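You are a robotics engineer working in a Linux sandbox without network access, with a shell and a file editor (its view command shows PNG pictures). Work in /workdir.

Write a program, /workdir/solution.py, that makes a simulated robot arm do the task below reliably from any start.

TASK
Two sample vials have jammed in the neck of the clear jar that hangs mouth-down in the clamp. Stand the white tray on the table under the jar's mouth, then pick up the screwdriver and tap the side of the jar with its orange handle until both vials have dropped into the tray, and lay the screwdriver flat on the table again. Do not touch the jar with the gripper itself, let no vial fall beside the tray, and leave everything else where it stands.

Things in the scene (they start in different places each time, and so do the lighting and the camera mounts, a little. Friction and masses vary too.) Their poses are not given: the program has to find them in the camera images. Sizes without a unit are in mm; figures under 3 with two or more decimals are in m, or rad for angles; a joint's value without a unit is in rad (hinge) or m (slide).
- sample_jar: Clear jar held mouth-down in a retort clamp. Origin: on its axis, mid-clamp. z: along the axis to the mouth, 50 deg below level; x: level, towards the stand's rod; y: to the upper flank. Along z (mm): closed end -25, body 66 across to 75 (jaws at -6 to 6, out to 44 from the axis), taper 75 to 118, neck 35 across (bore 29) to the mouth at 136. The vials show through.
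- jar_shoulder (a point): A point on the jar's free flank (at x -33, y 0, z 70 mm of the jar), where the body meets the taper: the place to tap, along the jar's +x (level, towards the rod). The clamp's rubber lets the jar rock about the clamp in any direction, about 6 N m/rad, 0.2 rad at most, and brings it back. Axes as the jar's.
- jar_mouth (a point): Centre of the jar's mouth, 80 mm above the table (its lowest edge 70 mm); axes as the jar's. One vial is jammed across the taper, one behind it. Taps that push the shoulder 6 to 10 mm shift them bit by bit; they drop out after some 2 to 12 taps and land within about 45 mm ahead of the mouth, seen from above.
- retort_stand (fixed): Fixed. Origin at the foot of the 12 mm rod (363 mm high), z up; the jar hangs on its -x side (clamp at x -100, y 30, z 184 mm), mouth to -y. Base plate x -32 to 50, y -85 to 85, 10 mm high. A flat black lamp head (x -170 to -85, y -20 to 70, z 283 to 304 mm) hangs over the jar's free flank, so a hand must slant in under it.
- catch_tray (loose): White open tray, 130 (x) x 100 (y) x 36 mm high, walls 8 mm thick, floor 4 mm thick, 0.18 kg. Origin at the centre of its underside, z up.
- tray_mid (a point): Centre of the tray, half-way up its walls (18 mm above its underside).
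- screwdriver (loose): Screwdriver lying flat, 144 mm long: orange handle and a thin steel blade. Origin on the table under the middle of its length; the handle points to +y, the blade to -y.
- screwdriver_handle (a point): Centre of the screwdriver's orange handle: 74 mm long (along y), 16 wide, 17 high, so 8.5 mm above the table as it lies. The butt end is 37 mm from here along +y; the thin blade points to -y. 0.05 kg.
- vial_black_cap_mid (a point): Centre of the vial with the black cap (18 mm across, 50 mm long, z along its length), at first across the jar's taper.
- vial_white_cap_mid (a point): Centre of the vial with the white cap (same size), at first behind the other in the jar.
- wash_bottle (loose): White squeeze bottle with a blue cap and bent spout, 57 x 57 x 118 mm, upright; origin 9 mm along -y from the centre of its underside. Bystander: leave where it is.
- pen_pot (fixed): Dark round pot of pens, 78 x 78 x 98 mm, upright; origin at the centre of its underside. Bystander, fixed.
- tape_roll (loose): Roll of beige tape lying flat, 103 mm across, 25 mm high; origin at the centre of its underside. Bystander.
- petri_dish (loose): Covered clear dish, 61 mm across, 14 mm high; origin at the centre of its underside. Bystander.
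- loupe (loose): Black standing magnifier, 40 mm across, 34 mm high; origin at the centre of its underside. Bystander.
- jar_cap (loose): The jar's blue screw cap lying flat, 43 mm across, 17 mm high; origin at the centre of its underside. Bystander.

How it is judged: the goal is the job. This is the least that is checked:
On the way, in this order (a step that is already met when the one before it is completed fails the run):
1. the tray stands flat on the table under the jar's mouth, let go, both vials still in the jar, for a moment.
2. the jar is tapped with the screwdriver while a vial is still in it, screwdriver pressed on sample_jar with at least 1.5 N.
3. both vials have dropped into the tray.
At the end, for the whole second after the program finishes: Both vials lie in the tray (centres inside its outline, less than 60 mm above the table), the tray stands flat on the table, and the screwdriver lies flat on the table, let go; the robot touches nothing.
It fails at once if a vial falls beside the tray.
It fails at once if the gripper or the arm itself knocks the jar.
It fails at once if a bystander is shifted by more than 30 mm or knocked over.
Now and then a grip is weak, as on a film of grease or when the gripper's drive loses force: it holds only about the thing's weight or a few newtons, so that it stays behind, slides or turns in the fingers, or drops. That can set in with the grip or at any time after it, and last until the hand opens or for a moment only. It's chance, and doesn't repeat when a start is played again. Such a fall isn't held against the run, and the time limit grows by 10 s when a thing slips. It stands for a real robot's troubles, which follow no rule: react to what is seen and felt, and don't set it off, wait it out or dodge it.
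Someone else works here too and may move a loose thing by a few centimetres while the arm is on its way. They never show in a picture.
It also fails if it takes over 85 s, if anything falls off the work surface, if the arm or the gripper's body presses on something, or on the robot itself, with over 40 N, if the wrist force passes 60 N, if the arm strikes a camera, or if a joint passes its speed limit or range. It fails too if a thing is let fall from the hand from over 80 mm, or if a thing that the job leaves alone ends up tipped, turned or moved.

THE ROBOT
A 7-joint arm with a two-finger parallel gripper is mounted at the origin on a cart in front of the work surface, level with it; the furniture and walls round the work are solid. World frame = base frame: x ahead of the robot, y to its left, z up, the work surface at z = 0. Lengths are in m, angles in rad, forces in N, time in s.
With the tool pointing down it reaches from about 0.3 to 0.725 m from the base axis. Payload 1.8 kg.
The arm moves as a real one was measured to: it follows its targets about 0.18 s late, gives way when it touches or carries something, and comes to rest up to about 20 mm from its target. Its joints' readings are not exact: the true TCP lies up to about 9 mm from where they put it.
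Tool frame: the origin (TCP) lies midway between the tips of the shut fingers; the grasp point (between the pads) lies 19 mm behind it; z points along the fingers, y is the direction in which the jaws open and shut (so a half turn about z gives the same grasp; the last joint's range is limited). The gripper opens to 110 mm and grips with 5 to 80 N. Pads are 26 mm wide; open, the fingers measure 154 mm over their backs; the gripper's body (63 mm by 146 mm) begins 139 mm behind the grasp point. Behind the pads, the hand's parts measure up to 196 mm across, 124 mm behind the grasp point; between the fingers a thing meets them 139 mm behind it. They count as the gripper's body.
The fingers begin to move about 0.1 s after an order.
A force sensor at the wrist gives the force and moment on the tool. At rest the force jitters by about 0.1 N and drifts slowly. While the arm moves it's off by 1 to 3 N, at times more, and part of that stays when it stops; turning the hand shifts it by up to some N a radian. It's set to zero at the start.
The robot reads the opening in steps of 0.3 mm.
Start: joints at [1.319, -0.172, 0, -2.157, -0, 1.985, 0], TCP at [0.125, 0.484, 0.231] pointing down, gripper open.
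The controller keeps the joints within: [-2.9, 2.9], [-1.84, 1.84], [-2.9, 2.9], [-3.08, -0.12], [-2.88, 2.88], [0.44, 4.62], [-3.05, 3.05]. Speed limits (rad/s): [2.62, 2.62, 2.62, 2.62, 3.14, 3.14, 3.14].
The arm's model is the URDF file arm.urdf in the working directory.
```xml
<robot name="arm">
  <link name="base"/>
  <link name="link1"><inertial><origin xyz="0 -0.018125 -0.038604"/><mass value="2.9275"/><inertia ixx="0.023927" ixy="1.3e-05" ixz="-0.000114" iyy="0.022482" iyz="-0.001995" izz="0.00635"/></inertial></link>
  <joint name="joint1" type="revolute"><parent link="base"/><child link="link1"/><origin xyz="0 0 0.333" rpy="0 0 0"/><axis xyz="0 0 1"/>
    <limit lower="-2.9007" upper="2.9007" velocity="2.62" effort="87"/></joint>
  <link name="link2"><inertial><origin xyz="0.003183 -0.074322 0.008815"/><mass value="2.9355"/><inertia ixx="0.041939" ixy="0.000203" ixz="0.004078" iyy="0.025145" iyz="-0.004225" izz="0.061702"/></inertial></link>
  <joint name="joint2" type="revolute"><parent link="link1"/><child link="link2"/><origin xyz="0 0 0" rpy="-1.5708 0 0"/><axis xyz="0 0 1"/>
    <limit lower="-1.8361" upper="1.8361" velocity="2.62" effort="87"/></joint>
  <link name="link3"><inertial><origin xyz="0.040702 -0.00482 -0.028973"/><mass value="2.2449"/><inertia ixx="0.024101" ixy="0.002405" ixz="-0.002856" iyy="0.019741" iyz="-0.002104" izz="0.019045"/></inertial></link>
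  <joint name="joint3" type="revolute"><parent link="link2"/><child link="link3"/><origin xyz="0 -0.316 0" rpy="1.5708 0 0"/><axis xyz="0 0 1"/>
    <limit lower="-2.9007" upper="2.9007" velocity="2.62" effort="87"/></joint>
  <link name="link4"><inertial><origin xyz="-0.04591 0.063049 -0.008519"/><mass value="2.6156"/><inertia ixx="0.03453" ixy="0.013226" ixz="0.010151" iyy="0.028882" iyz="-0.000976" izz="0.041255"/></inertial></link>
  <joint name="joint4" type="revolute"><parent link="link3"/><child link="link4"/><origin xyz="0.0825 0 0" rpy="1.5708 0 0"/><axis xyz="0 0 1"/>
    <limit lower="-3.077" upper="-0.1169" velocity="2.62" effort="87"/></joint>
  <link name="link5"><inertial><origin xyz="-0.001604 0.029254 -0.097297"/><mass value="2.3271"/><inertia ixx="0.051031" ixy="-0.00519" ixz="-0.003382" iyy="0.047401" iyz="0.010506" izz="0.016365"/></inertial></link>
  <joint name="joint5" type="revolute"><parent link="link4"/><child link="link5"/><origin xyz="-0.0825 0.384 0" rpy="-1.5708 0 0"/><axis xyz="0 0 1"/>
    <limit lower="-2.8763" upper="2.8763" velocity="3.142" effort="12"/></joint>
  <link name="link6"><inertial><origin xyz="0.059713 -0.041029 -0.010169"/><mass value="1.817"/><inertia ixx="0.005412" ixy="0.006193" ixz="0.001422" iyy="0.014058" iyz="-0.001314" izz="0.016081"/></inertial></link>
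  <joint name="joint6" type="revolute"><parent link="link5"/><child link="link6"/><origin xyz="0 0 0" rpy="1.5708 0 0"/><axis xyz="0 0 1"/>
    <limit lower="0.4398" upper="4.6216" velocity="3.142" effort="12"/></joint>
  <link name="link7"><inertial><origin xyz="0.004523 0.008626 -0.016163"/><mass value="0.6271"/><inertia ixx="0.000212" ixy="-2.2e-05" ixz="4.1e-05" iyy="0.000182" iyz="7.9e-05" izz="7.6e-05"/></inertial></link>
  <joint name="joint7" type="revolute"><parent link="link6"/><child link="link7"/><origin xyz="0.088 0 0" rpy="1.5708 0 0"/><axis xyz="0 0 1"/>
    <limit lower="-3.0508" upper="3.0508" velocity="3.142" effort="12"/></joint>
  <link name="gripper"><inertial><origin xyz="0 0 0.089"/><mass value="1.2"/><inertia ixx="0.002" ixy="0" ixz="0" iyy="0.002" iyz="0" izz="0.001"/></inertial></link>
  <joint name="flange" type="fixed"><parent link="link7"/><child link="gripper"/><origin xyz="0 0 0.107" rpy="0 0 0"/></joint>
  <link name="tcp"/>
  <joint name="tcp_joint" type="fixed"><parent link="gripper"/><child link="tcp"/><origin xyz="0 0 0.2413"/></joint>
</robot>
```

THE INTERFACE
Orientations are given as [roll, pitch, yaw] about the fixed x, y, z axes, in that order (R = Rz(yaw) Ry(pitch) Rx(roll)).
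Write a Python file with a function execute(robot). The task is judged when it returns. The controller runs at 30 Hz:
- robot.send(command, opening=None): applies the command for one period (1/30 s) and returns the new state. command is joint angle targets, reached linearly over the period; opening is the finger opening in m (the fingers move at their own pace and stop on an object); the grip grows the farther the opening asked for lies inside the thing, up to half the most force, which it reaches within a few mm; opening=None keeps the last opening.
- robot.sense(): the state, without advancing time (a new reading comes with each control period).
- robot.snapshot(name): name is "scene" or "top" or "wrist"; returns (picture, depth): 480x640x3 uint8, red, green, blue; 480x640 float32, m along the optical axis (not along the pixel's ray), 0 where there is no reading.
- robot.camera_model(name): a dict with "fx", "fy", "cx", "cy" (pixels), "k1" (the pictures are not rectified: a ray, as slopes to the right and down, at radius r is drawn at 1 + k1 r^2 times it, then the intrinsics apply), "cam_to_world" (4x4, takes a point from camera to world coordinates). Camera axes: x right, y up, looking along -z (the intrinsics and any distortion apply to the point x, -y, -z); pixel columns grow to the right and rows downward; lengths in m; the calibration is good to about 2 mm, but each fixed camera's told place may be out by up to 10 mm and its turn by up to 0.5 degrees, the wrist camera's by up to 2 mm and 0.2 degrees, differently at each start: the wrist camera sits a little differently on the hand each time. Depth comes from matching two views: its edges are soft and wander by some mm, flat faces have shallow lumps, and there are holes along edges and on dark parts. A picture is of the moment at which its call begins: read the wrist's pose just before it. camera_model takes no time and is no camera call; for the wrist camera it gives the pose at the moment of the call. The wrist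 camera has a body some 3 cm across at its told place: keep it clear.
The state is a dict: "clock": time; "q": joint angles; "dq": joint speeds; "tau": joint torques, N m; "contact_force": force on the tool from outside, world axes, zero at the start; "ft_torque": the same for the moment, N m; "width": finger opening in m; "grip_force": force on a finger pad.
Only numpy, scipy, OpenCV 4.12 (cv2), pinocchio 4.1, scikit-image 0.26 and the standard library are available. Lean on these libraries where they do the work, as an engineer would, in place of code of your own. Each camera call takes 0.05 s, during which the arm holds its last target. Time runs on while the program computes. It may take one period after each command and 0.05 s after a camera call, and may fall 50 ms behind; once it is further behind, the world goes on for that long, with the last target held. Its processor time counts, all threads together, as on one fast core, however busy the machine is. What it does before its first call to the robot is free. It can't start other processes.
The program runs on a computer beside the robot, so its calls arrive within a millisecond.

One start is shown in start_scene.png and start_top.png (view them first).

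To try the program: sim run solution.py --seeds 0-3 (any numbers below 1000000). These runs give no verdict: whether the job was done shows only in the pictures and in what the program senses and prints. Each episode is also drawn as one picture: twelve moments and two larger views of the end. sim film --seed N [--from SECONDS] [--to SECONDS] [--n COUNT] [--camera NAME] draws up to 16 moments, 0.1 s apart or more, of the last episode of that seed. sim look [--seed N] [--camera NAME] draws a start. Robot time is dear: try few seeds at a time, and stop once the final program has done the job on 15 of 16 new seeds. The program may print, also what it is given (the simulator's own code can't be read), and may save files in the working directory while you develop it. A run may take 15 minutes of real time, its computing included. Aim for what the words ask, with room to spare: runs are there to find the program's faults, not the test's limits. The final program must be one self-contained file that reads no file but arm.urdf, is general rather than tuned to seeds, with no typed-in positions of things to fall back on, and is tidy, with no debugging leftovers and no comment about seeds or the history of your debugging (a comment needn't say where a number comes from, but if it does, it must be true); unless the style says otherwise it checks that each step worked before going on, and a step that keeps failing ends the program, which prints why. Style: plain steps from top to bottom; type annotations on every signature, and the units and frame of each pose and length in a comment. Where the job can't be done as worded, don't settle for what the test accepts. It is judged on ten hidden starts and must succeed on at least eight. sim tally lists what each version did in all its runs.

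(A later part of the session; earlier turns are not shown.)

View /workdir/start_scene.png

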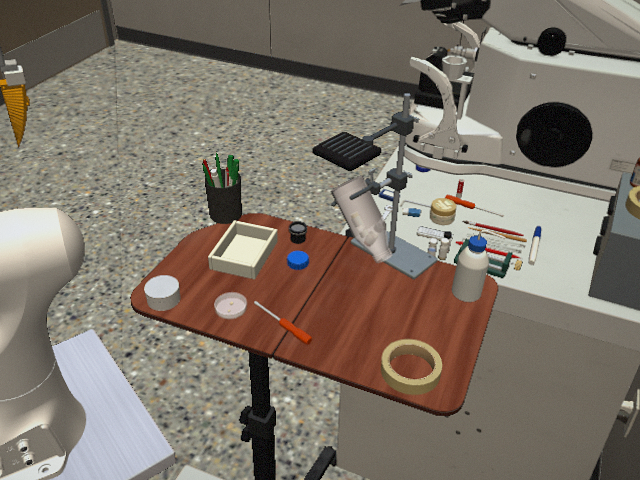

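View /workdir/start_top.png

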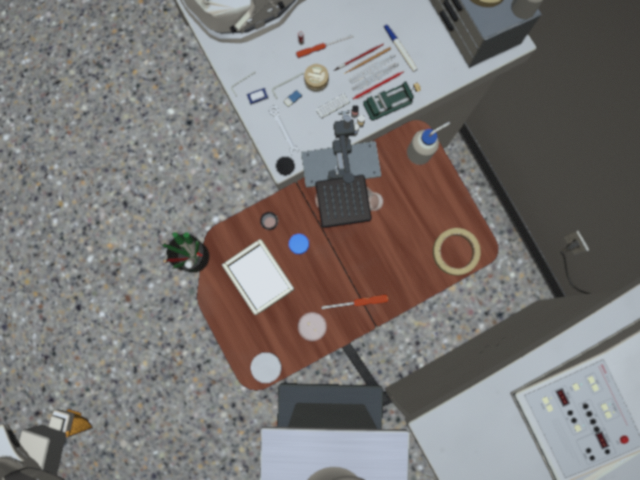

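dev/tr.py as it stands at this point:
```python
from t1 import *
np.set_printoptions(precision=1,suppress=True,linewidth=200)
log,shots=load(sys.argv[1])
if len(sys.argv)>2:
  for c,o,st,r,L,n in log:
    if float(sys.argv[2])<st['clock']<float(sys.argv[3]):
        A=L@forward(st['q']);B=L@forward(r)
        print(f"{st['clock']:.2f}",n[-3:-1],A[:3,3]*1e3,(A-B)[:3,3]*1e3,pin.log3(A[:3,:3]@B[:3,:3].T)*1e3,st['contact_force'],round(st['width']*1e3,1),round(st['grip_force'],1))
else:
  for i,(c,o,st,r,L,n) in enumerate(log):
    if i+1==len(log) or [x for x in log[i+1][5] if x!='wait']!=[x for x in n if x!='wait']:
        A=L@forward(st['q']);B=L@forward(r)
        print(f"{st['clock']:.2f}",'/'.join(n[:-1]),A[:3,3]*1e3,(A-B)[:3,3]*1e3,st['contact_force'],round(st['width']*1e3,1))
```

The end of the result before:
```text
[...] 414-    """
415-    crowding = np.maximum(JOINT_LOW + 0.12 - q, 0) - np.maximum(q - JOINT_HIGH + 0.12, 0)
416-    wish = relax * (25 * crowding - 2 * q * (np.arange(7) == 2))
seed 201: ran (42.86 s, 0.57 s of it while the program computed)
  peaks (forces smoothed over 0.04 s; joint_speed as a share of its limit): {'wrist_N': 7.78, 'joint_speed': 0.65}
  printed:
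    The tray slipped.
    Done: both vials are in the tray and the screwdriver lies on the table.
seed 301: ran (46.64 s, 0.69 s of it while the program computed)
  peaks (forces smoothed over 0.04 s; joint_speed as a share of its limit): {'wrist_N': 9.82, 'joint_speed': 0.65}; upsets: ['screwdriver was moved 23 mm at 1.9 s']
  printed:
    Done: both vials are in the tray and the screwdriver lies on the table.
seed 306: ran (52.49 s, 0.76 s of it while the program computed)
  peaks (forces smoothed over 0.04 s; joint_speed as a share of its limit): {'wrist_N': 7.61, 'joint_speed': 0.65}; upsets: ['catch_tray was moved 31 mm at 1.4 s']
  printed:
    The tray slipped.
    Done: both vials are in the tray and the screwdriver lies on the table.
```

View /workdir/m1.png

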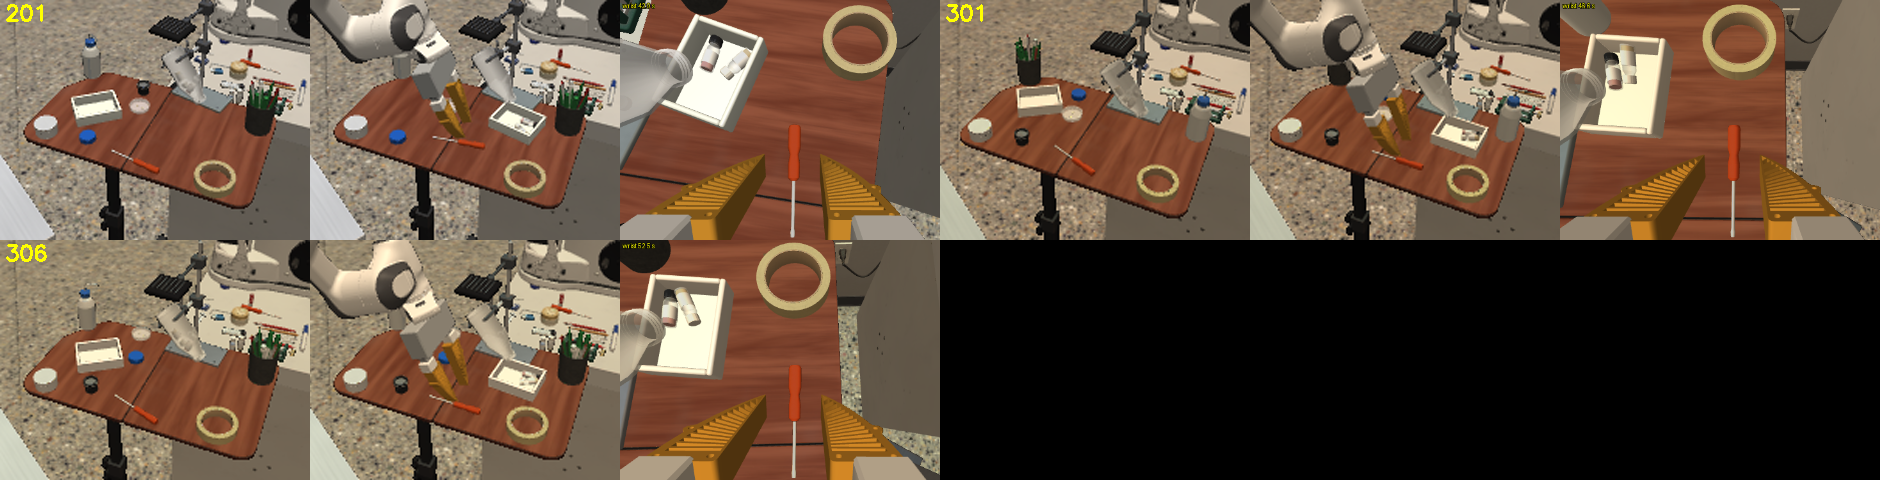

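```bash
cd /workdir; sim film --seed 201 --from 6 --to 15 --n 12 --camera wrist; sim film --seed 306 --from 7 --to 18 --n 12 --camera wrist; python -c "
import cv2,numpy as np,glob,os
cv2.imwrite('m1.png',np.vstack([cv2.imread(max(glob.glob(f'pics/part_*_{s}.png'),key=os.path.getmtime)) for s in (201,306)]))"; python dev/tr.py 26 6 10 | awk '{print $1,$(NF-1),$NF}' | awk 'NR%3==0' | tr '\n' ';'
```

View /workdir/m1.png

```text
picture: /workdir/pics/part_9_201.png
picture: /workdir/pics/part_10_306.png
6.08 26.0 0.0;6.17 26.0 0.0;6.28 26.0 0.0;6.38 26.0 0.0;6.47 26.0 0.0;6.58 26.0 0.0;6.67 26.0 0.0;6.78 26.0 0.0;6.88 26.0 0.0;6.97 26.0 0.0;7.08 26.0 0.0;7.17 26.0 0.0;7.28 26.0 0.0;7.38 26.0 0.0;7.47 26.0 0.0;7.58 26.0 0.0;7.67 26.0 0.0;7.78 26.0 0.0;7.88 26.0 0.0;7.97 26.0 0.0;8.07 26.0 0.0;8.22 26.0 0.0;8.32 26.0 0.0;8.43 26.0 0.0;8.53 26.0 0.0;8.62 26.0 0.0;8.78 26.0 0.0;8.88 26.0 0.0;8.97 26.0 0.0;9.07 26.0 0.0;9.18 26.0 0.0;9.28 26.0 0.0;9.38 26.0 0.0;9.47 26.0 0.0;9.57 26.0 0.0;9.68 26.0 0.0;9.78 12.2 2.7;9.88 5.9 40.0;9.97 5.9 40.0;
```

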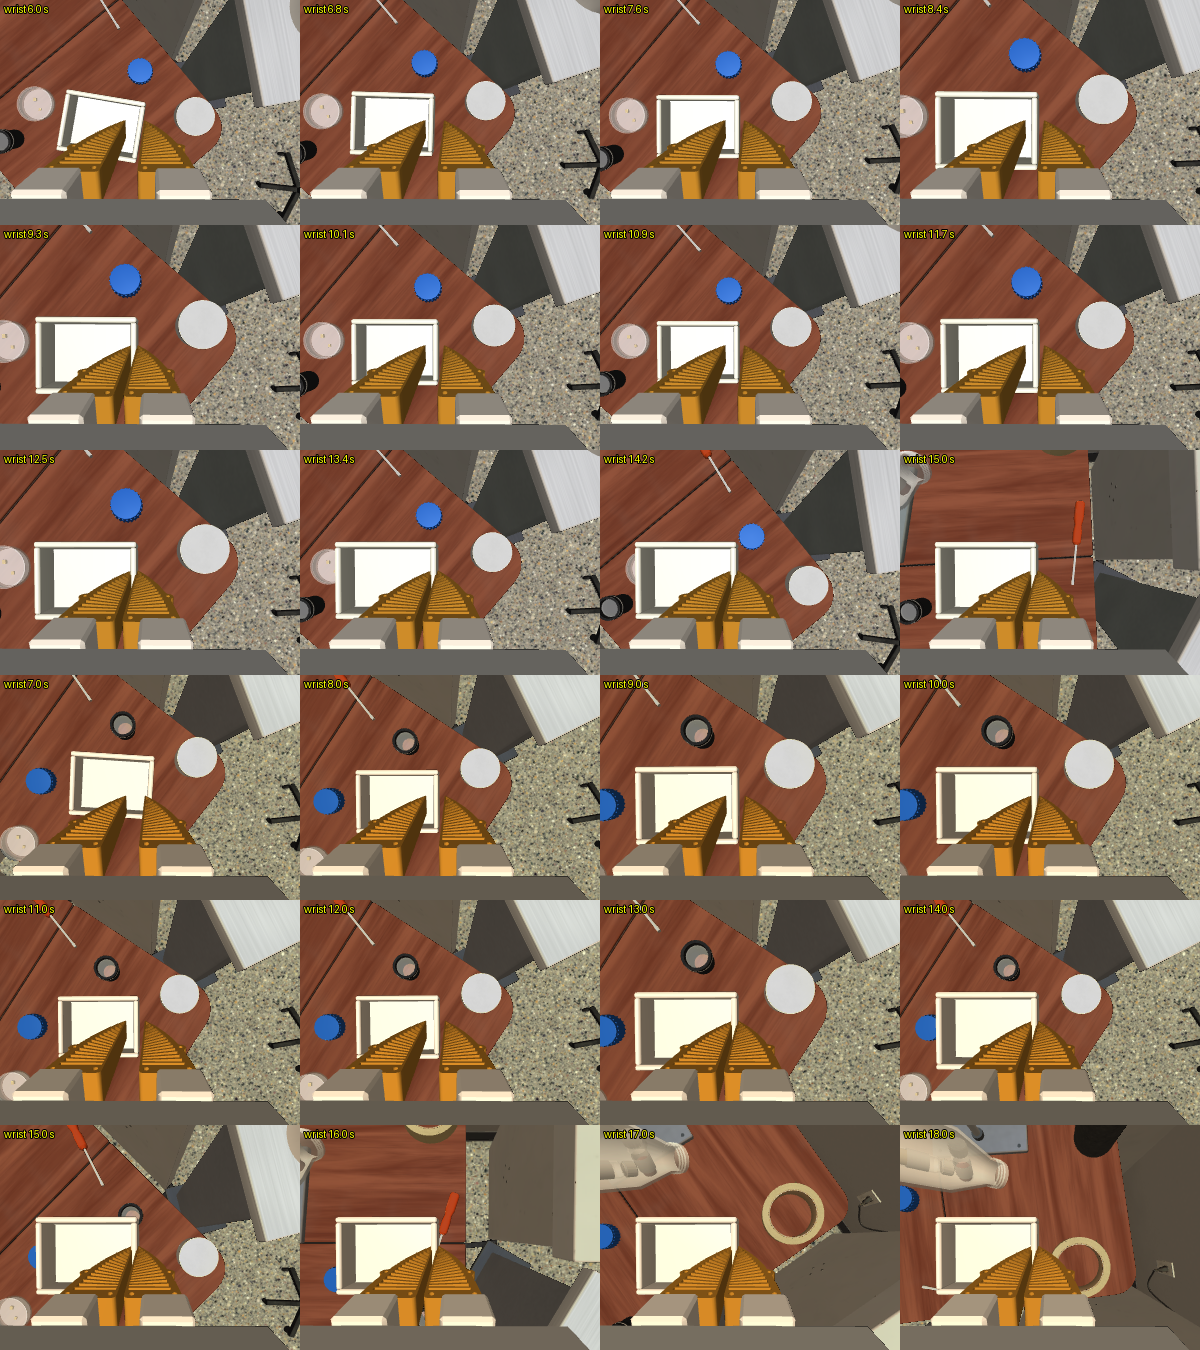

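```bash
cd /workdir && cat solution.py
```

```bash
cd /workdir && sim tally solution.py | tail -40; cat dev/ends.py
```

```text
"""Tap two jammed vials out of a clamped jar into a tray.

Units are m, rad, N and s.  A pose is a 4x4 matrix.  Frames:
  base   the robot's base as the joint readings give it
  table  the base frame, levelled on the table top as the camera last saw it;
         every pose and point is in this frame unless its comment names another
  tool   origin between the finger tips, z along the fingers, x towards the wrist camera
  stand  origin at the foot of the rod, z up, the jar on its -x side with the mouth to -y
  tray   origin at the centre of the underside, z up, x along the long side
  handle origin at the centre of the screwdriver's handle, x towards the butt, z up
"""
from collections import deque
from contextlib import suppress
from dataclasses import dataclass
from typing import Any, Callable, Literal, Optional

import cv2
import numpy as np
import pinocchio as pin
from scipy.interpolate import CubicSpline
from scipy.optimize import least_squares
from scipy.spatial import cKDTree

Array = np.ndarray
cv2.setNumThreads(1)


class Failure(Exception):
    """A step did not work; the message says why."""


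# ---------------------------------------------------------------- poses

def pose(x: float = 0.0, y: float = 0.0, z: float = 0.0,
         roll: float = 0.0, pitch: float = 0.0, yaw: float = 0.0) -> Array:
    """Pose from a position (m) and angles about the fixed axes (rad)."""
    matrix = np.eye(4)
    matrix[:3, :3] = pin.rpy.rpyToMatrix(roll, pitch, yaw)
    matrix[:3, 3] = x, y, z
    return matrix


def hand_pose(x: float, y: float, z: float, slant: float = 0.0, yaw: float = 0.0) -> Array:
    """Tool pose at x, y, z (m), pointing down, its tips slanted forward by slant (rad)."""
    return pose(x, y, z, np.pi, -slant, yaw)


def inverse(matrix: Array) -> Array:
    return np.linalg.inv(matrix)


def apply(matrix: Array, points: Array) -> Array:
    return points @ matrix[:3, :3].T + matrix[:3, 3]


def raised(matrix: Array, height: float) -> Array:
    """The pose moved straight up by height (m)."""
    return pose(z=height) @ matrix


def heading(matrix: Array) -> float:
    """Direction of the pose's x axis seen from above (rad)."""
    return float(np.arctan2(matrix[1, 0], matrix[0, 0]))


def tilt(matrix: Array) -> float:
    """Angle between the pose's z axis and the vertical (rad)."""
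    return float(np.arccos(np.clip(matrix[2, 2], -1.0, 1.0)))


def flattened(matrix: Array, height: float) -> Array:
    """The pose turned level and put at height (m) above the table."""
    return pose(matrix[0, 3], matrix[1, 3], height, yaw=heading(matrix))


def difference(a: Array, b: Array) -> tuple[float, float]:
    """Distance (m) and angle (rad) between two poses."""
    return (float(np.linalg.norm(a[:3, 3] - b[:3, 3])),
            float(np.linalg.norm(pin.log3(a[:3, :3] @ b[:3, :3].T))))


def ease(s: Array) -> Array:
    """Minimum-jerk progress from 0 to 1."""
    return s ** 3 * (10 - 15 * s + 6 * s ** 2)


def lattice(xs: Any, ys: Any, zs: Any) -> Array:
    return np.stack(np.meshgrid(xs, ys, zs), -1).reshape(-1, 3)


# ---------------------------------------------------------------- the things (m, rad)

JAR = pose(-0.100, 0.030, 0.184, roll=np.radians(140))   # stand frame, z towards the mouth
SHOULDER = apply(JAR, np.array([-0.033, 0.0, 0.070]))    # stand frame
MOUTH = apply(JAR, np.array([0.0, 0.0, 0.136]))          # stand frame
SHOULDER_STIFFNESS = 6.0 / 0.070 ** 2                    # N/m, from the clamp's 6 N m/rad
LAMP_CENTRE = np.array([-0.1275, 0.025, 0.2935])         # stand frame
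TRAY_HALF = np.array([0.065, 0.050])                     # tray frame, half length and width
TRAY_HEIGHT, TRAY_WALL, TRAY_FLOOR = 0.036, 0.008, 0.004
HANDLE_HALF_LENGTH, HANDLE_RADIUS = 0.037, 0.0085
VIAL_SIZE = np.array([0.018, 0.050])                     # across and along

# The tray's long side follows the vials' flight, its centre in the middle of where they land.
TRAY_GOAL = pose(MOUTH[0] + 0.003, MOUTH[1] - 0.020, 0.0, yaw=np.pi / 2)   # stand frame
TRAY_GRASP = hand_pose(-0.061, 0.0, 0.0125, 0.22, -np.pi / 2)   # tray frame, on an end wall
LOOKOUT = hand_pose(-0.225, -0.025, 0.150, slant=0.44)   # stand frame, sees jar and tray
SIDE_VIEW = hand_pose(-0.2, -0.14, 0.125, slant=0.44)    # stand frame, sees under the jar
TAP_SLANT = 0.44      # keeps the hand clear of the lamp
TAP_GAP = 0.025       # run-up between butt and shoulder
TAP_DEPTH = 0.0085    # how far a tap pushes the shoulder
TAP_TIME = 0.47       # s, out and back: it takes a jolt to shift the vials
MAX_TAPS = 24
ATTEMPTS = 4
HOVER = 0.052         # height of the hand above a grasp while it looks
VIEW_OPENING = 0.060  # lets the camera see between the fingers
TRAY_OPENING, HANDLE_OPENING = 0.026, 0.038

# Points along the carried things: the tray's top (tray frame), the screwdriver (handle frame).
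TRAY_OUTLINE = lattice(np.linspace(-0.065, 0.065, 6), np.linspace(-0.05, 0.05, 5), [TRAY_HEIGHT])
SCREWDRIVER_OUTLINE = lattice(np.linspace(-0.107, 0.037, 13), [0.0], [0.0])


def hand_outline(opening: float) -> Array:
    """Points (m, tool frame) round the fingers, their holders, the body, wrist and camera."""
    across = np.array([-1.0, 0.0, 1.0])
    return np.vstack([lattice([-0.013, 0.013], across * (opening / 2 + 0.014), [-0.01, -0.05]),
                      lattice([-0.02, 0.02], across * (opening / 2 + 0.043), [-0.11, -0.14]),
                      lattice([-0.032, 0.032], np.linspace(-0.075, 0.075, 5), [-0.158, -0.2, -0.24]),
                      lattice([-0.05, 0.05], across * 0.05, [-0.28, -0.32]),
                      lattice([0.06, 0.095], across * 0.04, [-0.205, -0.24])])


def box_distance(points: Array, low: Any, high: Any) -> Array:
    """Signed distance (m) from points to an axis-aligned box."""
    beyond = np.maximum(np.subtract(low, points), points - np.asarray(high))
    return np.linalg.norm(np.maximum(beyond, 0), axis=1) + np.minimum(beyond.max(axis=1), 0)


def stand_distance(points: Array) -> Array:
    """Signed distance (m) from points in the stand frame to the stand, its lamp and the jar."""
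    x, y, z = apply(inverse(JAR), points).T
    flank = np.hypot(x, y) - np.interp(z, [0.075, 0.118], [0.033, 0.0175])
    jar = np.maximum(flank, np.maximum(-0.025 - z, z - 0.136))
    rod = np.maximum(np.hypot(points[:, 0], points[:, 1]) - 0.006, points[:, 2] - 0.363)
    plate = box_distance(points, (-0.032, -0.085, -0.010), (0.050, 0.085, 0.010))
    lamp = box_distance(points, (-0.170, -0.020, 0.283), (-0.085, 0.070, 0.304))
    return np.minimum.reduce([jar, rod, plate, lamp])


def tray_distance(points: Array) -> Array:
    """Signed distance (m) from points in the tray frame to the tray."""
    inner = TRAY_HALF - TRAY_WALL
    solid = box_distance(points, (*-TRAY_HALF, -0.010), (*TRAY_HALF, TRAY_HEIGHT))
    hollow = box_distance(points, (*-inner, TRAY_FLOOR), (*inner, 1.0))
    return np.maximum(solid, -hollow)


# ---------------------------------------------------------------- seeing

@dataclass
class View:
    """One picture as a point cloud."""
    points: Array   # m, table frame
    pale: Array     # per point: white or grey
    orange: Array   # per point: the handle's colour
    wood: Array     # per point: bare table top
    level: Array    # base frame to table frame


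def read_camera(robot: Any, name: str, pivot: Array) -> View:
    """Take a picture and level it on the table top, turning it about pivot (m, base frame)."""
    model = robot.camera_model(name)
    picture, depth = robot.snapshot(name)
    valid, stride = depth > 0, 1
    if name == "wrist":
        # Close up there are points to spare: drop those that float between near and far at edges.
        square = np.ones((3, 3), np.uint8)
        spread = cv2.dilate(depth, square) - cv2.erode(np.where(valid, depth, 9.0), square)
        valid, stride = valid & (spread < 0.035 * depth), 2
    rows, cols = np.nonzero(valid[::stride, ::stride])
    rows, cols = rows * stride, cols * stride
    right, down = (cols - model["cx"]) / model["fx"], (rows - model["cy"]) / model["fy"]
    drawn, scale = right ** 2 + down ** 2, 1.0
    for _ in range(5):
        scale = 1 / (1 + model["k1"] * drawn * scale ** 2)
    rays = np.column_stack([right * scale, -down * scale, -np.ones(len(rows))])
    points = apply(np.asarray(model["cam_to_world"]), rays * depth[rows, cols, None])
    near = (points[:, 2] > -0.025) & (np.hypot(points[:, 0], points[:, 1]) < 0.9)
    points = points[near]
    red, green, blue = picture[rows[near], cols[near]].T.astype(np.float32) + 1

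    redness = (red - green) / (red + green)
    wood = (redness > 0.15) & (points[:, 2] < 0.025)
    if wood.sum() < 500:
        raise Failure(f"the {name} camera does not see the table")
    top = points[wood][::wood.sum() // 2000 + 1]
    for _ in range(5):
        terms = np.column_stack([top[:, :2] - pivot[:2], np.ones(len(top))])
        plane = np.linalg.lstsq(terms, top[:, 2], rcond=None)[0]
        misfit = top[:, 2] - terms @ plane
        top = top[np.abs(misfit) <= 2 * misfit.std()]
    level = (pose(*pivot) @ pose(z=-plane[2], roll=-plane[1], pitch=plane[0])
             @ pose(*-pivot))
    points = apply(level, points)

    brightest = np.maximum(np.maximum(red, green), blue)
    darkest = np.minimum(np.minimum(red, green), blue)
    orange = redness > np.median(redness[wood]) + 0.09
    if name == "wrist":
        # Glare can fade the handle to the colour of the wood; then its height tells them apart.
        orange |= (redness > 0.12) & (red - green > 2 * (green - blue)) & (points[:, 2] > 0.011)
    return View(points, (darkest > 0.64 * brightest) & (brightest > 50), orange,
                wood & ~orange & (np.abs(points[:, 2]) < 0.008), level)


def from_above(points: Array, cell: float, margin: float = 0.0) -> tuple[Array, Array, Array]:
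    """Bin points into square cells (m): occupancy image, each point's cell, first cell's x, y."""
    corner = points[:, :2].min(axis=0) - margin
    cells = np.round((points[:, :2] - corner) / cell).astype(int)
    image = np.zeros(cells.max(axis=0) + 1 + int(margin / cell), np.uint8)
    image[cells[:, 0], cells[:, 1]] = 1
    return image, cells, corner


def clusters(points: Array, cell: float) -> list[Array]:
    """Groups of points that hang together seen from above, largest first."""
    if len(points) == 0:
        return []
    image, cells, _ = from_above(points, cell)
    count, labels = cv2.connectedComponents(image)
    label = labels[cells[:, 0], cells[:, 1]]
    return sorted((points[label == i] for i in range(1, count)), key=len, reverse=True)


def fit(points: Array, distance: Callable[[Array], Array], guess: Array,
        may_tilt: bool) -> tuple[Array, int]:
    """Pose that lays a shape's surface on the points, and how many points then lie on it."""
    def nudge(p: Array) -> Array:
        return pose(p[0], p[1], p[2], *(p[4:] if may_tilt else (0.0, 0.0)), p[3])

    def misfit(p: Array, near: Array) -> Array:
        return distance(apply(inverse(nudge(p)), near))

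    found = guess
    for reach in (0.025, 0.012, 0.006):
        local = apply(inverse(found), points)
        local = local[np.abs(distance(local)) < reach]
        if len(local) < 50:
            return found, 0
        local = local[::len(local) // 700 + 1]
        result = least_squares(misfit, np.zeros(6 if may_tilt else 4), args=(local,), loss="cauchy",
                               f_scale=reach / 5, x_scale="jac", max_nfev=15, ftol=1e-4)
        found = found @ nudge(result.x)
    return found, int((np.abs(distance(apply(inverse(found), points))) < 0.003).sum())


def find_stand(view: View) -> Array:
    """Rough pose of the stand in a view from above, by its lamp head and the top of its rod."""
    z = view.points[:, 2]
    high = view.points[(z > 0.32) & (z < 0.38)]
    for group in clusters(view.points[np.abs(z - 0.300) < 0.012], 0.005):
        # The lamp head is the broad part of the group; the rest is the thin arm it hangs on.
        image, cells, _ = from_above(group, 0.005, margin=0.01)
        image = cv2.morphologyEx(image, cv2.MORPH_CLOSE, np.ones((3, 3), np.uint8))
        image = cv2.morphologyEx(image, cv2.MORPH_OPEN, np.ones((9, 9), np.uint8))
        lamp = group[image[cells[:, 0], cells[:, 1]] > 0]
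        if len(lamp) < 400 or np.ptp(lamp[:, :2], axis=0).max() > 0.15:
            continue
        centre = lamp.mean(axis=0)
        span = np.linalg.norm(high[:, :2] - centre[:2], axis=1)
        rod = high[np.abs(span - np.hypot(*LAMP_CENTRE[:2])) < 0.03]
        if len(rod) >= 10:
            dx, dy = np.median(rod, axis=0)[:2] - centre[:2]
            yaw = np.arctan2(dy, dx) - np.arctan2(-LAMP_CENTRE[1], -LAMP_CENTRE[0])
            return refine_stand(view, pose(*centre[:2], yaw=yaw) @ pose(*-LAMP_CENTRE[:2]))
    raise Failure("the retort stand is not to be seen")


def refine_stand(view: View, guess: Array) -> Array:
    """Pose of the stand, fitted to the jar, the base plate and whatever else of it is in view."""
    points = view.points[(view.points[:, 2] > 0.006) & ~view.orange & ~view.wood]
    stand, support = fit(points, stand_distance, guess, may_tilt=False)
    if support < 400:
        raise Failure("the jar and its stand do not match what the camera sees")
    return stand


def find_tray(view: View) -> Optional[Array]:
    """Pose of the tray (either way round), by a search for its rim."""
    cell = 0.004
    points = view.points[view.pale & (view.points[:, 2] > 0.001) & (view.points[:, 2] < 0.075)]
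    if len(points) < 300:
        return None
    image, cells, corner = from_above(points, cell, margin=0.05)
    height = np.zeros(image.shape, np.float32)
    np.maximum.at(height, (cells[:, 0], cells[:, 1]), np.minimum(points[:, 2], TRAY_HEIGHT))
    patch = lattice(np.arange(-25, 26) * cell, np.arange(-25, 26) * cell, [0.0])
    best, guess = -np.inf, np.eye(4)
    for yaw in np.arange(0, np.pi, np.pi / 30):
        outside = (np.abs(apply(pose(yaw=-yaw), patch)[:, :2]) - TRAY_HALF).max(axis=1)
        rim = (outside > -TRAY_WALL) & (outside < 0)
        beside = (outside < -0.014) | ((outside > 0.006) & (outside < 0.014))
        kernel = (rim / rim.sum() - 0.5 * beside / beside.sum()).reshape(51, 51).T
        score = cv2.filter2D(height, -1, kernel.astype(np.float32), borderType=cv2.BORDER_CONSTANT)
        if score.max() > best:
            best = score.max()
            x, y = corner + cell * np.array(np.unravel_index(score.argmax(), score.shape))
            guess = pose(x, y, yaw=yaw)
    return refine_tray(view, guess) if best > 0.25 * TRAY_HEIGHT else None


def refine_tray(view: View, guess: Array) -> Optional[Array]:
    """Pose of the tray near guess, or None if it is not there."""
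    points = view.points[view.pale & (view.points[:, 2] > 0.001)]
    points = points[np.linalg.norm(points - guess[:3, 3], axis=1) < 0.12]
    tray, support = fit(points, tray_distance, guess, may_tilt=True)
    within = box_distance(apply(inverse(tray), points), (*-TRAY_HALF, 0), (*TRAY_HALF, 0.04)) < 0
< truncated lines 318-682 >
...nd angle < 0.15:
            arm.opening = opening
            return thing, arm.lower(grasp, 0.07)
    raise Failure(f"the {name} does not lie still")


def let_go(arm: Arm, scene: Scene, opening: float) -> None:
    """Open the fingers to opening (m) and lift them, as far as the lamp leaves room."""
    arm.set_fingers(opening)
    goal = arm.aim
    for rise in np.linspace(0.2, 1.0, 5) * HOVER:
        higher = raised(arm.aim, rise)
        if stand_distance(apply(inverse(scene.stand) @ higher, hand_outline(opening))).min() < 0.012:
            break
        goal = higher
    arm.move(goal)
    arm.settle(0.01)


# ---------------------------------------------------------------- steps: the tray

def tray_is_placed(tray: Array, scene: Scene, tolerance: float) -> bool:
    """Does the tray stand flat, within tolerance (m) of its place under the mouth?"""
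    offset = inverse(scene.stand @ TRAY_GOAL) @ tray
    return bool(np.abs(offset[:2, 3]).max() < tolerance and abs(offset[1, 0]) < 0.2
                and tilt(tray) < 0.04 and abs(tray[2, 3]) < 0.004)


def find_held_tray(arm: Arm, expected: Array) -> Optional[Array]:
    """Pose (tool frame) of the tray, if it is still firmly held about as expected (tool frame)."""
    arm.settle(0.006)
    tray = refine_tray(arm.look(), arm.hand @ expected)
    if tray is None or arm.grip_is_weak() or abs(arm.state["width"] - TRAY_WALL) > 0.004:
        return None
    held = inverse(arm.hand) @ tray
    return held if difference(held, inverse(TRAY_GRASP))[1] < 0.2 else None


def carry_tray(arm: Arm, scene: Scene, held: Array) -> bool:
    """Carry the tray (held: its pose, tool frame) under the mouth and set it down.

    Returns False if it slipped on the way.
    """
    start = arm.aim @ held
    lifted = flattened(start, max(start[2, 3], 0.0) + 0.052)
    # Tray poses and speeds (m/s): over the low bystanders, then in under the jar.
    legs = [(scene.stand @ pose(-0.105, 0.040, 0.052) @ TRAY_GOAL, 0.15),
            (scene.stand @ pose(-0.075, 0.040, 0.020) @ TRAY_GOAL, 0.07),
            (scene.stand @ pose(z=0.012) @ TRAY_GOAL, 0.09)]
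    if stand_distance(apply(inverse(scene.stand) @ lifted, TRAY_OUTLINE)).min() < 0.015:
        lifted, legs = flattened(start, 0.015), legs[-1:]   # under the jar already: stay low
    if not arm.move(lifted @ inverse(held), 0.08, arm.grip_is_weak):
        return False
    held = find_held_tray(arm, held)
    if held is None:
        return False
    for tray, speed in legs:
        for _ in range(ATTEMPTS):
            arrived = travel(arm, scene, tray @ inverse(held), speed, apply(held, TRAY_OUTLINE),
                             arm.grip_is_weak)
            held = find_held_tray(arm, held)
            if held is None:
                return False
            if arrived:
                break
        else:
            return False
    arm.lower(flattened(scene.stand @ TRAY_GOAL, -0.0005) @ inverse(held), 0.018)
    return True


def choose_end(arm: Arm, scene: Scene, tray: Array, grasp: Array) -> Array:
    """The tray's pose, the way round that suits grasp (tray frame) and needs little turning."""
    ends = [tray, tray @ pose(yaw=np.pi)]
    if np.cos(heading(tray) - heading(scene.stand) - 0.3) < 0:
        ends.reverse()
    return next((end for end in ends if is_reachable(arm, scene, end @ grasp)), ends[0])


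def place_tray(arm: Arm, scene: Scene, tray: Array) -> None:
    """Stand the tray, last seen at the given pose, under the jar's mouth."""
    def grasp_of(seen: Array) -> Array:
        return seen @ pose(yaw=np.pi * (seen[:3, 0] @ chosen[:3, 0] < 0)) @ grasp

    aside = 0.0   # m from the middle of the end wall
    for _ in range(ATTEMPTS):
        arm.opening = TRAY_OPENING
        grasp = pose(y=aside) @ TRAY_GRASP   # tray frame
        chosen = choose_end(arm, scene, tray, grasp)
        tray, reached = reach_for(arm, scene, tray, find_tray, grasp_of, TRAY_OPENING, "tray")
        if not reached or abs(arm.set_fingers(0.0) - TRAY_WALL) > 0.004:
            print("The fingers missed the tray's wall.")
            aside = -0.02 if aside > 0 else 0.02
        elif not carry_tray(arm, scene, inverse(grasp)):
            print("The tray slipped.")
            if arm.state["width"] > TRAY_WALL / 2:
                arm.lower(raised(arm.aim, TRAY_GRASP[2, 3] + 0.004 - arm.aim[2, 3]), 0.04)
        near_jar = difference(arm.hand @ inverse(grasp), scene.stand @ TRAY_GOAL)[0] < 0.03
        let_go(arm, scene, TRAY_OPENING)
        if near_jar:
            look_at_jar(arm, scene)
        tray = search(arm, scene, find_tray, "tray")
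        if tray_is_placed(tray, scene, 0.010):
            return
    raise Failure("the tray could not be stood under the jar's mouth")


# ---------------------------------------------------------------- steps: the screwdriver

def lies_flat(handle: Array) -> bool:
    return tilt(handle) < 0.1 and handle[2, 3] < HANDLE_RADIUS + 0.004


def handle_grasp(slant: float) -> Array:
    """Tool pose (handle frame) on the handle's blade end, slanted (rad) towards the butt.

    The fingers' lower corner stays 1.5 mm above the handle's underside.
    """
    return hand_pose(-0.018, 0.0, 0.013 * np.sin(abs(slant)) + 0.0015 - HANDLE_RADIUS, slant)


def release_screwdriver(arm: Arm, scene: Scene) -> Array:
    """Open the hand and lift it; returns the pose the handle is then seen at."""
    let_go(arm, scene, HANDLE_OPENING)
    arm.set_fingers(VIEW_OPENING)
    return search(arm, scene, find_screwdriver, "screwdriver")


def pick_screwdriver(arm: Arm, scene: Scene, handle: Array) -> tuple[Array, Array]:
    """Lift the screwdriver, last seen at the given pose.

    Returns the pose its handle lay at, and the tool pose that grips it (handle frame).
    """
    def resting(seen: Array) -> Array:
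        return flattened(seen, HANDLE_RADIUS) if lies_flat(seen) else seen

    def grasp_of(seen: Array) -> Array:
        for slant in (0.38, 0.28, 0.5, 0.15, 0.0, -0.25):
            grasp = resting(seen) @ handle_grasp(slant)
            if is_reachable(arm, scene, grasp):
                return grasp
        raise Failure("the screwdriver lies out of reach")

    for _ in range(ATTEMPTS):
        arm.opening = VIEW_OPENING
        handle, reached = reach_for(arm, scene, handle, find_screwdriver, grasp_of, HANDLE_OPENING,
                                    "screwdriver")
        grasp = arm.aim
        if reached and 0.011 < arm.set_fingers(0.0) < 0.021:
            if arm.move(raised(grasp, HOVER), 0.08, arm.grip_is_weak):
                return handle, inverse(resting(handle)) @ grasp
            if arm.state["width"] > 0.002:
                arm.lower(grasp, 0.04)
        print("The screwdriver did not come up in the fingers.")
        handle = release_screwdriver(arm, scene)
    raise Failure("the screwdriver could not be picked up")


def butt_in_hand(arm: Arm, view: View) -> Optional[Array]:
    """Centre of the butt (m, tool frame), if it is gripped firmly and well ahead of the fingers."""
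    held = find_held_handle(view, arm.hand)
    if held is None or arm.grip_is_weak() or arm.state["width"] < 0.011:
        return None
    butt = held @ pose(HANDLE_HALF_LENGTH)
    at_work = hand_pose(0.0, 0.0, 0.0, TAP_SLANT) @ butt
    return butt[:3, 3] if at_work[0, 3] > 0.042 and tilt(at_work) < 0.35 else None


def tap_pose(scene: Scene, butt: Array) -> Array:
    """Tool pose that holds the butt (m, tool frame) a run-up short of the jar's shoulder."""
    return scene.stand @ hand_pose(SHOULDER[0] - TAP_GAP, *SHOULDER[1:], TAP_SLANT) @ pose(*-butt)


def tap(arm: Arm, start: Array, direction: Array, stroke: float) -> tuple[float, float]:
    """Swing the hand out to stroke (m) beyond the pose start, along direction, and back.

    Returns how far beyond start it really went (m) and the force against it out there (N).
    """
    joints = arm.plan(line(arm.aim, pose(*stroke * direction) @ start, 4))
    spline = CubicSpline(np.linspace(0, 1, len(joints)), joints)
    swing = np.sin(np.linspace(0, np.pi, round(TAP_TIME * RATE) + 1)[1:]) ** 2
    before, advances, forces = arm.force, [], []
    for share in np.r_[swing, np.zeros(4)]:
        push = SHOULDER_STIFFNESS * max(TAP_DEPTH - (1 - share) * stroke, 0.0)
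        arm.step(spline(share), push * direction, learn=False)
        advances.append((arm.hand - start)[:3, 3] @ direction)
        forces.append((before - arm.force) @ direction)
    return max(advances), np.array(forces)[np.array(advances) > max(advances) - 0.003].max()


def both_in_tray(view: View) -> bool:
    tray = find_tray(view)
    return tray is not None and count_vials(view, tray) == 2


def tap_out_vials(arm: Arm, scene: Scene) -> Literal["emptied", "stuck", "interrupted"]:
    """Tap the jar with the lifted screwdriver, counting the vials in the tray after every tap.

    It is "interrupted" when the grip or the tray has to be put right first.
    """
    def go(goal: Array) -> bool:
        arrived = travel(arm, scene, goal, 0.15, butt[None], arm.grip_is_weak)
        arm.settle(0.003)
        return arrived

    arm.settle(0.006)
    butt = butt_in_hand(arm, arm.look())
    if butt is None or not go(pose(*-0.01 * scene.stand[:3, 0]) @ tap_pose(scene, butt)):
        print("The screwdriver slipped, or is not held fit for tapping.")
        return "interrupted"
    view = arm.look()
    scene.stand = refine_stand(view, scene.stand)
    direction = scene.stand[:3, 0]
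    stroke, taps_since_first, misses = TAP_GAP + TAP_DEPTH / 2, 0, 0

    for _ in range(MAX_TAPS):
        # Check the tray and the grip, and take aim.
        tray = find_tray(view)
        if tray is None or not tray_is_placed(tray, scene, 0.015):
            print("The tray is out of place.")
            return "interrupted"
        seen = butt_in_hand(arm, view)
        if seen is None:
            print("The screwdriver slipped.")
            return "interrupted"
        butt = seen if np.linalg.norm(seen - butt) > 0.004 else (3 * butt + seen) / 4
        start = tap_pose(scene, butt)
        if difference(start, arm.aim)[0] > 0.002 and not go(start):
            view = arm.look()
            continue

        # Tap, and correct the next stroke by how deep this one went.
        advance, force = tap(arm, start, direction, stroke)
        stroke += 0.7 * (TAP_GAP + TAP_DEPTH - advance)
        stroke = np.clip(stroke, TAP_GAP, TAP_GAP + TAP_DEPTH)
        misses = misses + 1 if force < 0.5 else 0
        if misses == ATTEMPTS:
            print("The taps do not meet the jar.")
            return "interrupted"
        arm.wait(0.25)
        arm.settle(0.003)

        # Count.  A count of two is confirmed with a second picture.
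        view = arm.look()
        vials = count_vials(view, tray)
        taps_since_first += vials > 0
        if vials == 1 and taps_since_first % 3 == 1:
            # The second vial often follows by itself, and the jar may hide it in the tray.
            arm.wait(0.6)
            view = arm.look()
            if not both_in_tray(view):
                go(scene.stand @ SIDE_VIEW)
                view = arm.look()
        if both_in_tray(view) and both_in_tray(arm.look()):
            return "emptied"
        if taps_since_first > MAX_TAPS / 2:
            break
    return "stuck"


def resting_place(arm: Arm, scene: Scene, origin: Array, grasp: Array) -> Array:
    """Tool pose that lays the screwdriver, held with grasp (handle frame), on the roomiest spot.

    Failing that it goes back to origin, the pose its handle was picked up from.
    """
    cell = 0.005
    local = apply(inverse(scene.stand), scene.free)
    under_tray = (np.abs(apply(inverse(TRAY_GOAL), local)[:, :2]) < TRAY_HALF).all(axis=1)
    image, _, corner = from_above(local[~under_tray], cell, margin=0.3)
    image = cv2.morphologyEx(image, cv2.MORPH_CLOSE, np.ones((3, 3), np.uint8))
    room = cell * cv2.distanceTransform(image, cv2.DIST_L2, 3)   # m to an edge or another thing

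    def room_at(place: Array) -> float:
        cells = np.round((apply(place, SCREWDRIVER_OUTLINE)[:, :2] - corner) / cell).astype(int)
        return room[cells[:, 0], cells[:, 1]].min()

    places = [pose(x, y, yaw=yaw) for yaw in np.arange(-1.8, 0.0, 0.3)   # handle, stand frame
              for x in np.arange(-0.31, -0.19, 0.01) for y in np.arange(-0.16, 0.02, 0.02)]
    for place in sorted(places, key=room_at, reverse=True):
        goal = flattened(scene.stand @ place, HANDLE_RADIUS) @ grasp
        if room_at(place) > 0.015 and is_reachable(arm, scene, goal):
            return goal
    return flattened(origin, HANDLE_RADIUS) @ grasp


def lay_screwdriver(arm: Arm, scene: Scene, origin: Array, grasp: Array) -> Array:
    """Lay the screwdriver down, if it is still held; returns the pose its handle is seen at."""
    def dropped() -> bool:
        return arm.state["width"] < 0.002

    if not dropped():
        goal = resting_place(arm, scene, origin, grasp)
        if travel(arm, scene, raised(goal, HOVER), 0.15, apply(inverse(grasp), SCREWDRIVER_OUTLINE),
                  dropped):
            arm.settle(0.006)
            arm.look()
            arm.lower(goal, 0.05)
    return release_screwdriver(arm, scene)


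# ---------------------------------------------------------------- the job

def do_job(arm: Arm) -> None:
    # 1. Find the things, and stand the tray under the jar's mouth.
    scene, tray, handle = survey(arm)
    look_at_jar(arm, scene)
    place_tray(arm, scene, tray)

    # 2. Pick the screwdriver up, tap the vials out and lay it down.  Start over after a mishap.
    for _ in range(ATTEMPTS):
        origin, grasp = pick_screwdriver(arm, scene, handle)
        outcome = tap_out_vials(arm, scene)
        handle = lay_screwdriver(arm, scene, origin, grasp)
        if outcome != "interrupted":
            break
        tray = find_tray(arm.look())
        if tray is None or not tray_is_placed(tray, scene, 0.010):
            look_at_jar(arm, scene)
            tray = search(arm, scene, find_tray, "tray")
            if not tray_is_placed(tray, scene, 0.010):
                place_tray(arm, scene, tray)

    # 3. See that the screwdriver lies flat; it may have dropped onto something.
    for _ in range(ATTEMPTS):
        if not lies_flat(handle):
            handle = lay_screwdriver(arm, scene, *pick_screwdriver(arm, scene, handle))
    if not lies_flat(handle):
        raise Failure("the screwdriver does not come to lie flat")
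    if outcome == "interrupted":
        raise Failure("the tapping was cut short every time")
    if outcome == "stuck":
        raise Failure("for all the tapping, two vials are not to be seen in the tray")


def execute(robot: Any) -> None:
    try:
        do_job(Arm(robot))
        print("Done: both vials are in the tray and the screwdriver lies on the table.")
    except Failure as failure:
        print(f"Stopped: {failure}.")
```

```text
versions 1-11: 76 runs
version 12, dev/logged.py: 1 runs, on seeds 11; peak wrist force 7 N, highest fall 45 mm, largest shift of a thing to be left alone 0 mm
version 13, dev/logged.py: 1 runs, on seeds 14; peak wrist force 8 N, highest fall 43 mm, largest shift of a thing to be left alone 1 mm
version 14, dev/logged.py: 1 runs, on seeds 15; peak wrist force 12 N, highest fall 32 mm, largest shift of a thing to be left alone 0 mm
version 15, dev/logged.py: 1 runs, on seeds 16; peak wrist force 8 N, highest fall 74 mm, largest shift of a thing to be left alone 0 mm
version 16, dev/logged.py: 1 runs, on seeds 17; peak wrist force 6 N, highest fall 70 mm, largest shift of a thing to be left alone 0 mm
version 17, dev/logged.py: 1 runs, on seeds 18; peak wrist force 6 N, highest fall 81 mm, largest shift of a thing to be left alone 0 mm
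version 18, dev/logged.py: 1 runs, on seeds 19; peak wrist force 14 N, highest fall 49 mm, largest shift of a thing to be left alone 0 mm
version 19, solution.py: 8 runs, on seeds 200-207; peak wrist force 13 N, highest fall 50 mm, largest shift of a thing to be left alone 0 mm
version 20, solution.py: 8 runs, on seeds 300-307; peak wrist force 11 N, highest fall 64 mm, largest shift of a thing to be left alone 3 mm
version 21, dev/logged.py: 1 runs, on seeds 301; peak wrist force 4 N, highest fall 0 mm, largest shift of a thing to be left alone 5 mm
version 22, dev/logged.py: 1 runs, on seeds 306; peak wrist force 8 N, highest fall 28 mm, largest shift of a thing to be left alone 0 mm
version 23, solution.py as it stands: 3 runs, on seeds 201,301,306; peak wrist force 10 N, highest fall 45 mm, largest shift of a thing to be left alone 3 mm
import cv2,numpy as np,glob,sys,os
r=[]
for s in sys.argv[1:]:
    im=cv2.imread(max(glob.glob(f'pics/film_*_{s}.png'),key=os.path.getmtime))
    f=lambda a:cv2.resize(a[60:215,50:250],(310,240),interpolation=cv2.INTER_CUBIC)
    t=np.hstack([f(im[:225,:300]),f(im[450:675,900:]),im[675:1035,:450][::1][:, :][0:360][:, :].copy() if 0 else cv2.resize(im[675:1050,:500],(320,240))]);cv2.putText(t,s,(5,20),0,.7,(0,255,255),2);r.append(t)
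if len(r)%2:r.append(r[0]*0)
cv2.imwrite('m1.png',np.vstack([np.hstack(r[i:i+2]) for i in range(0,len(r),2)]))
```

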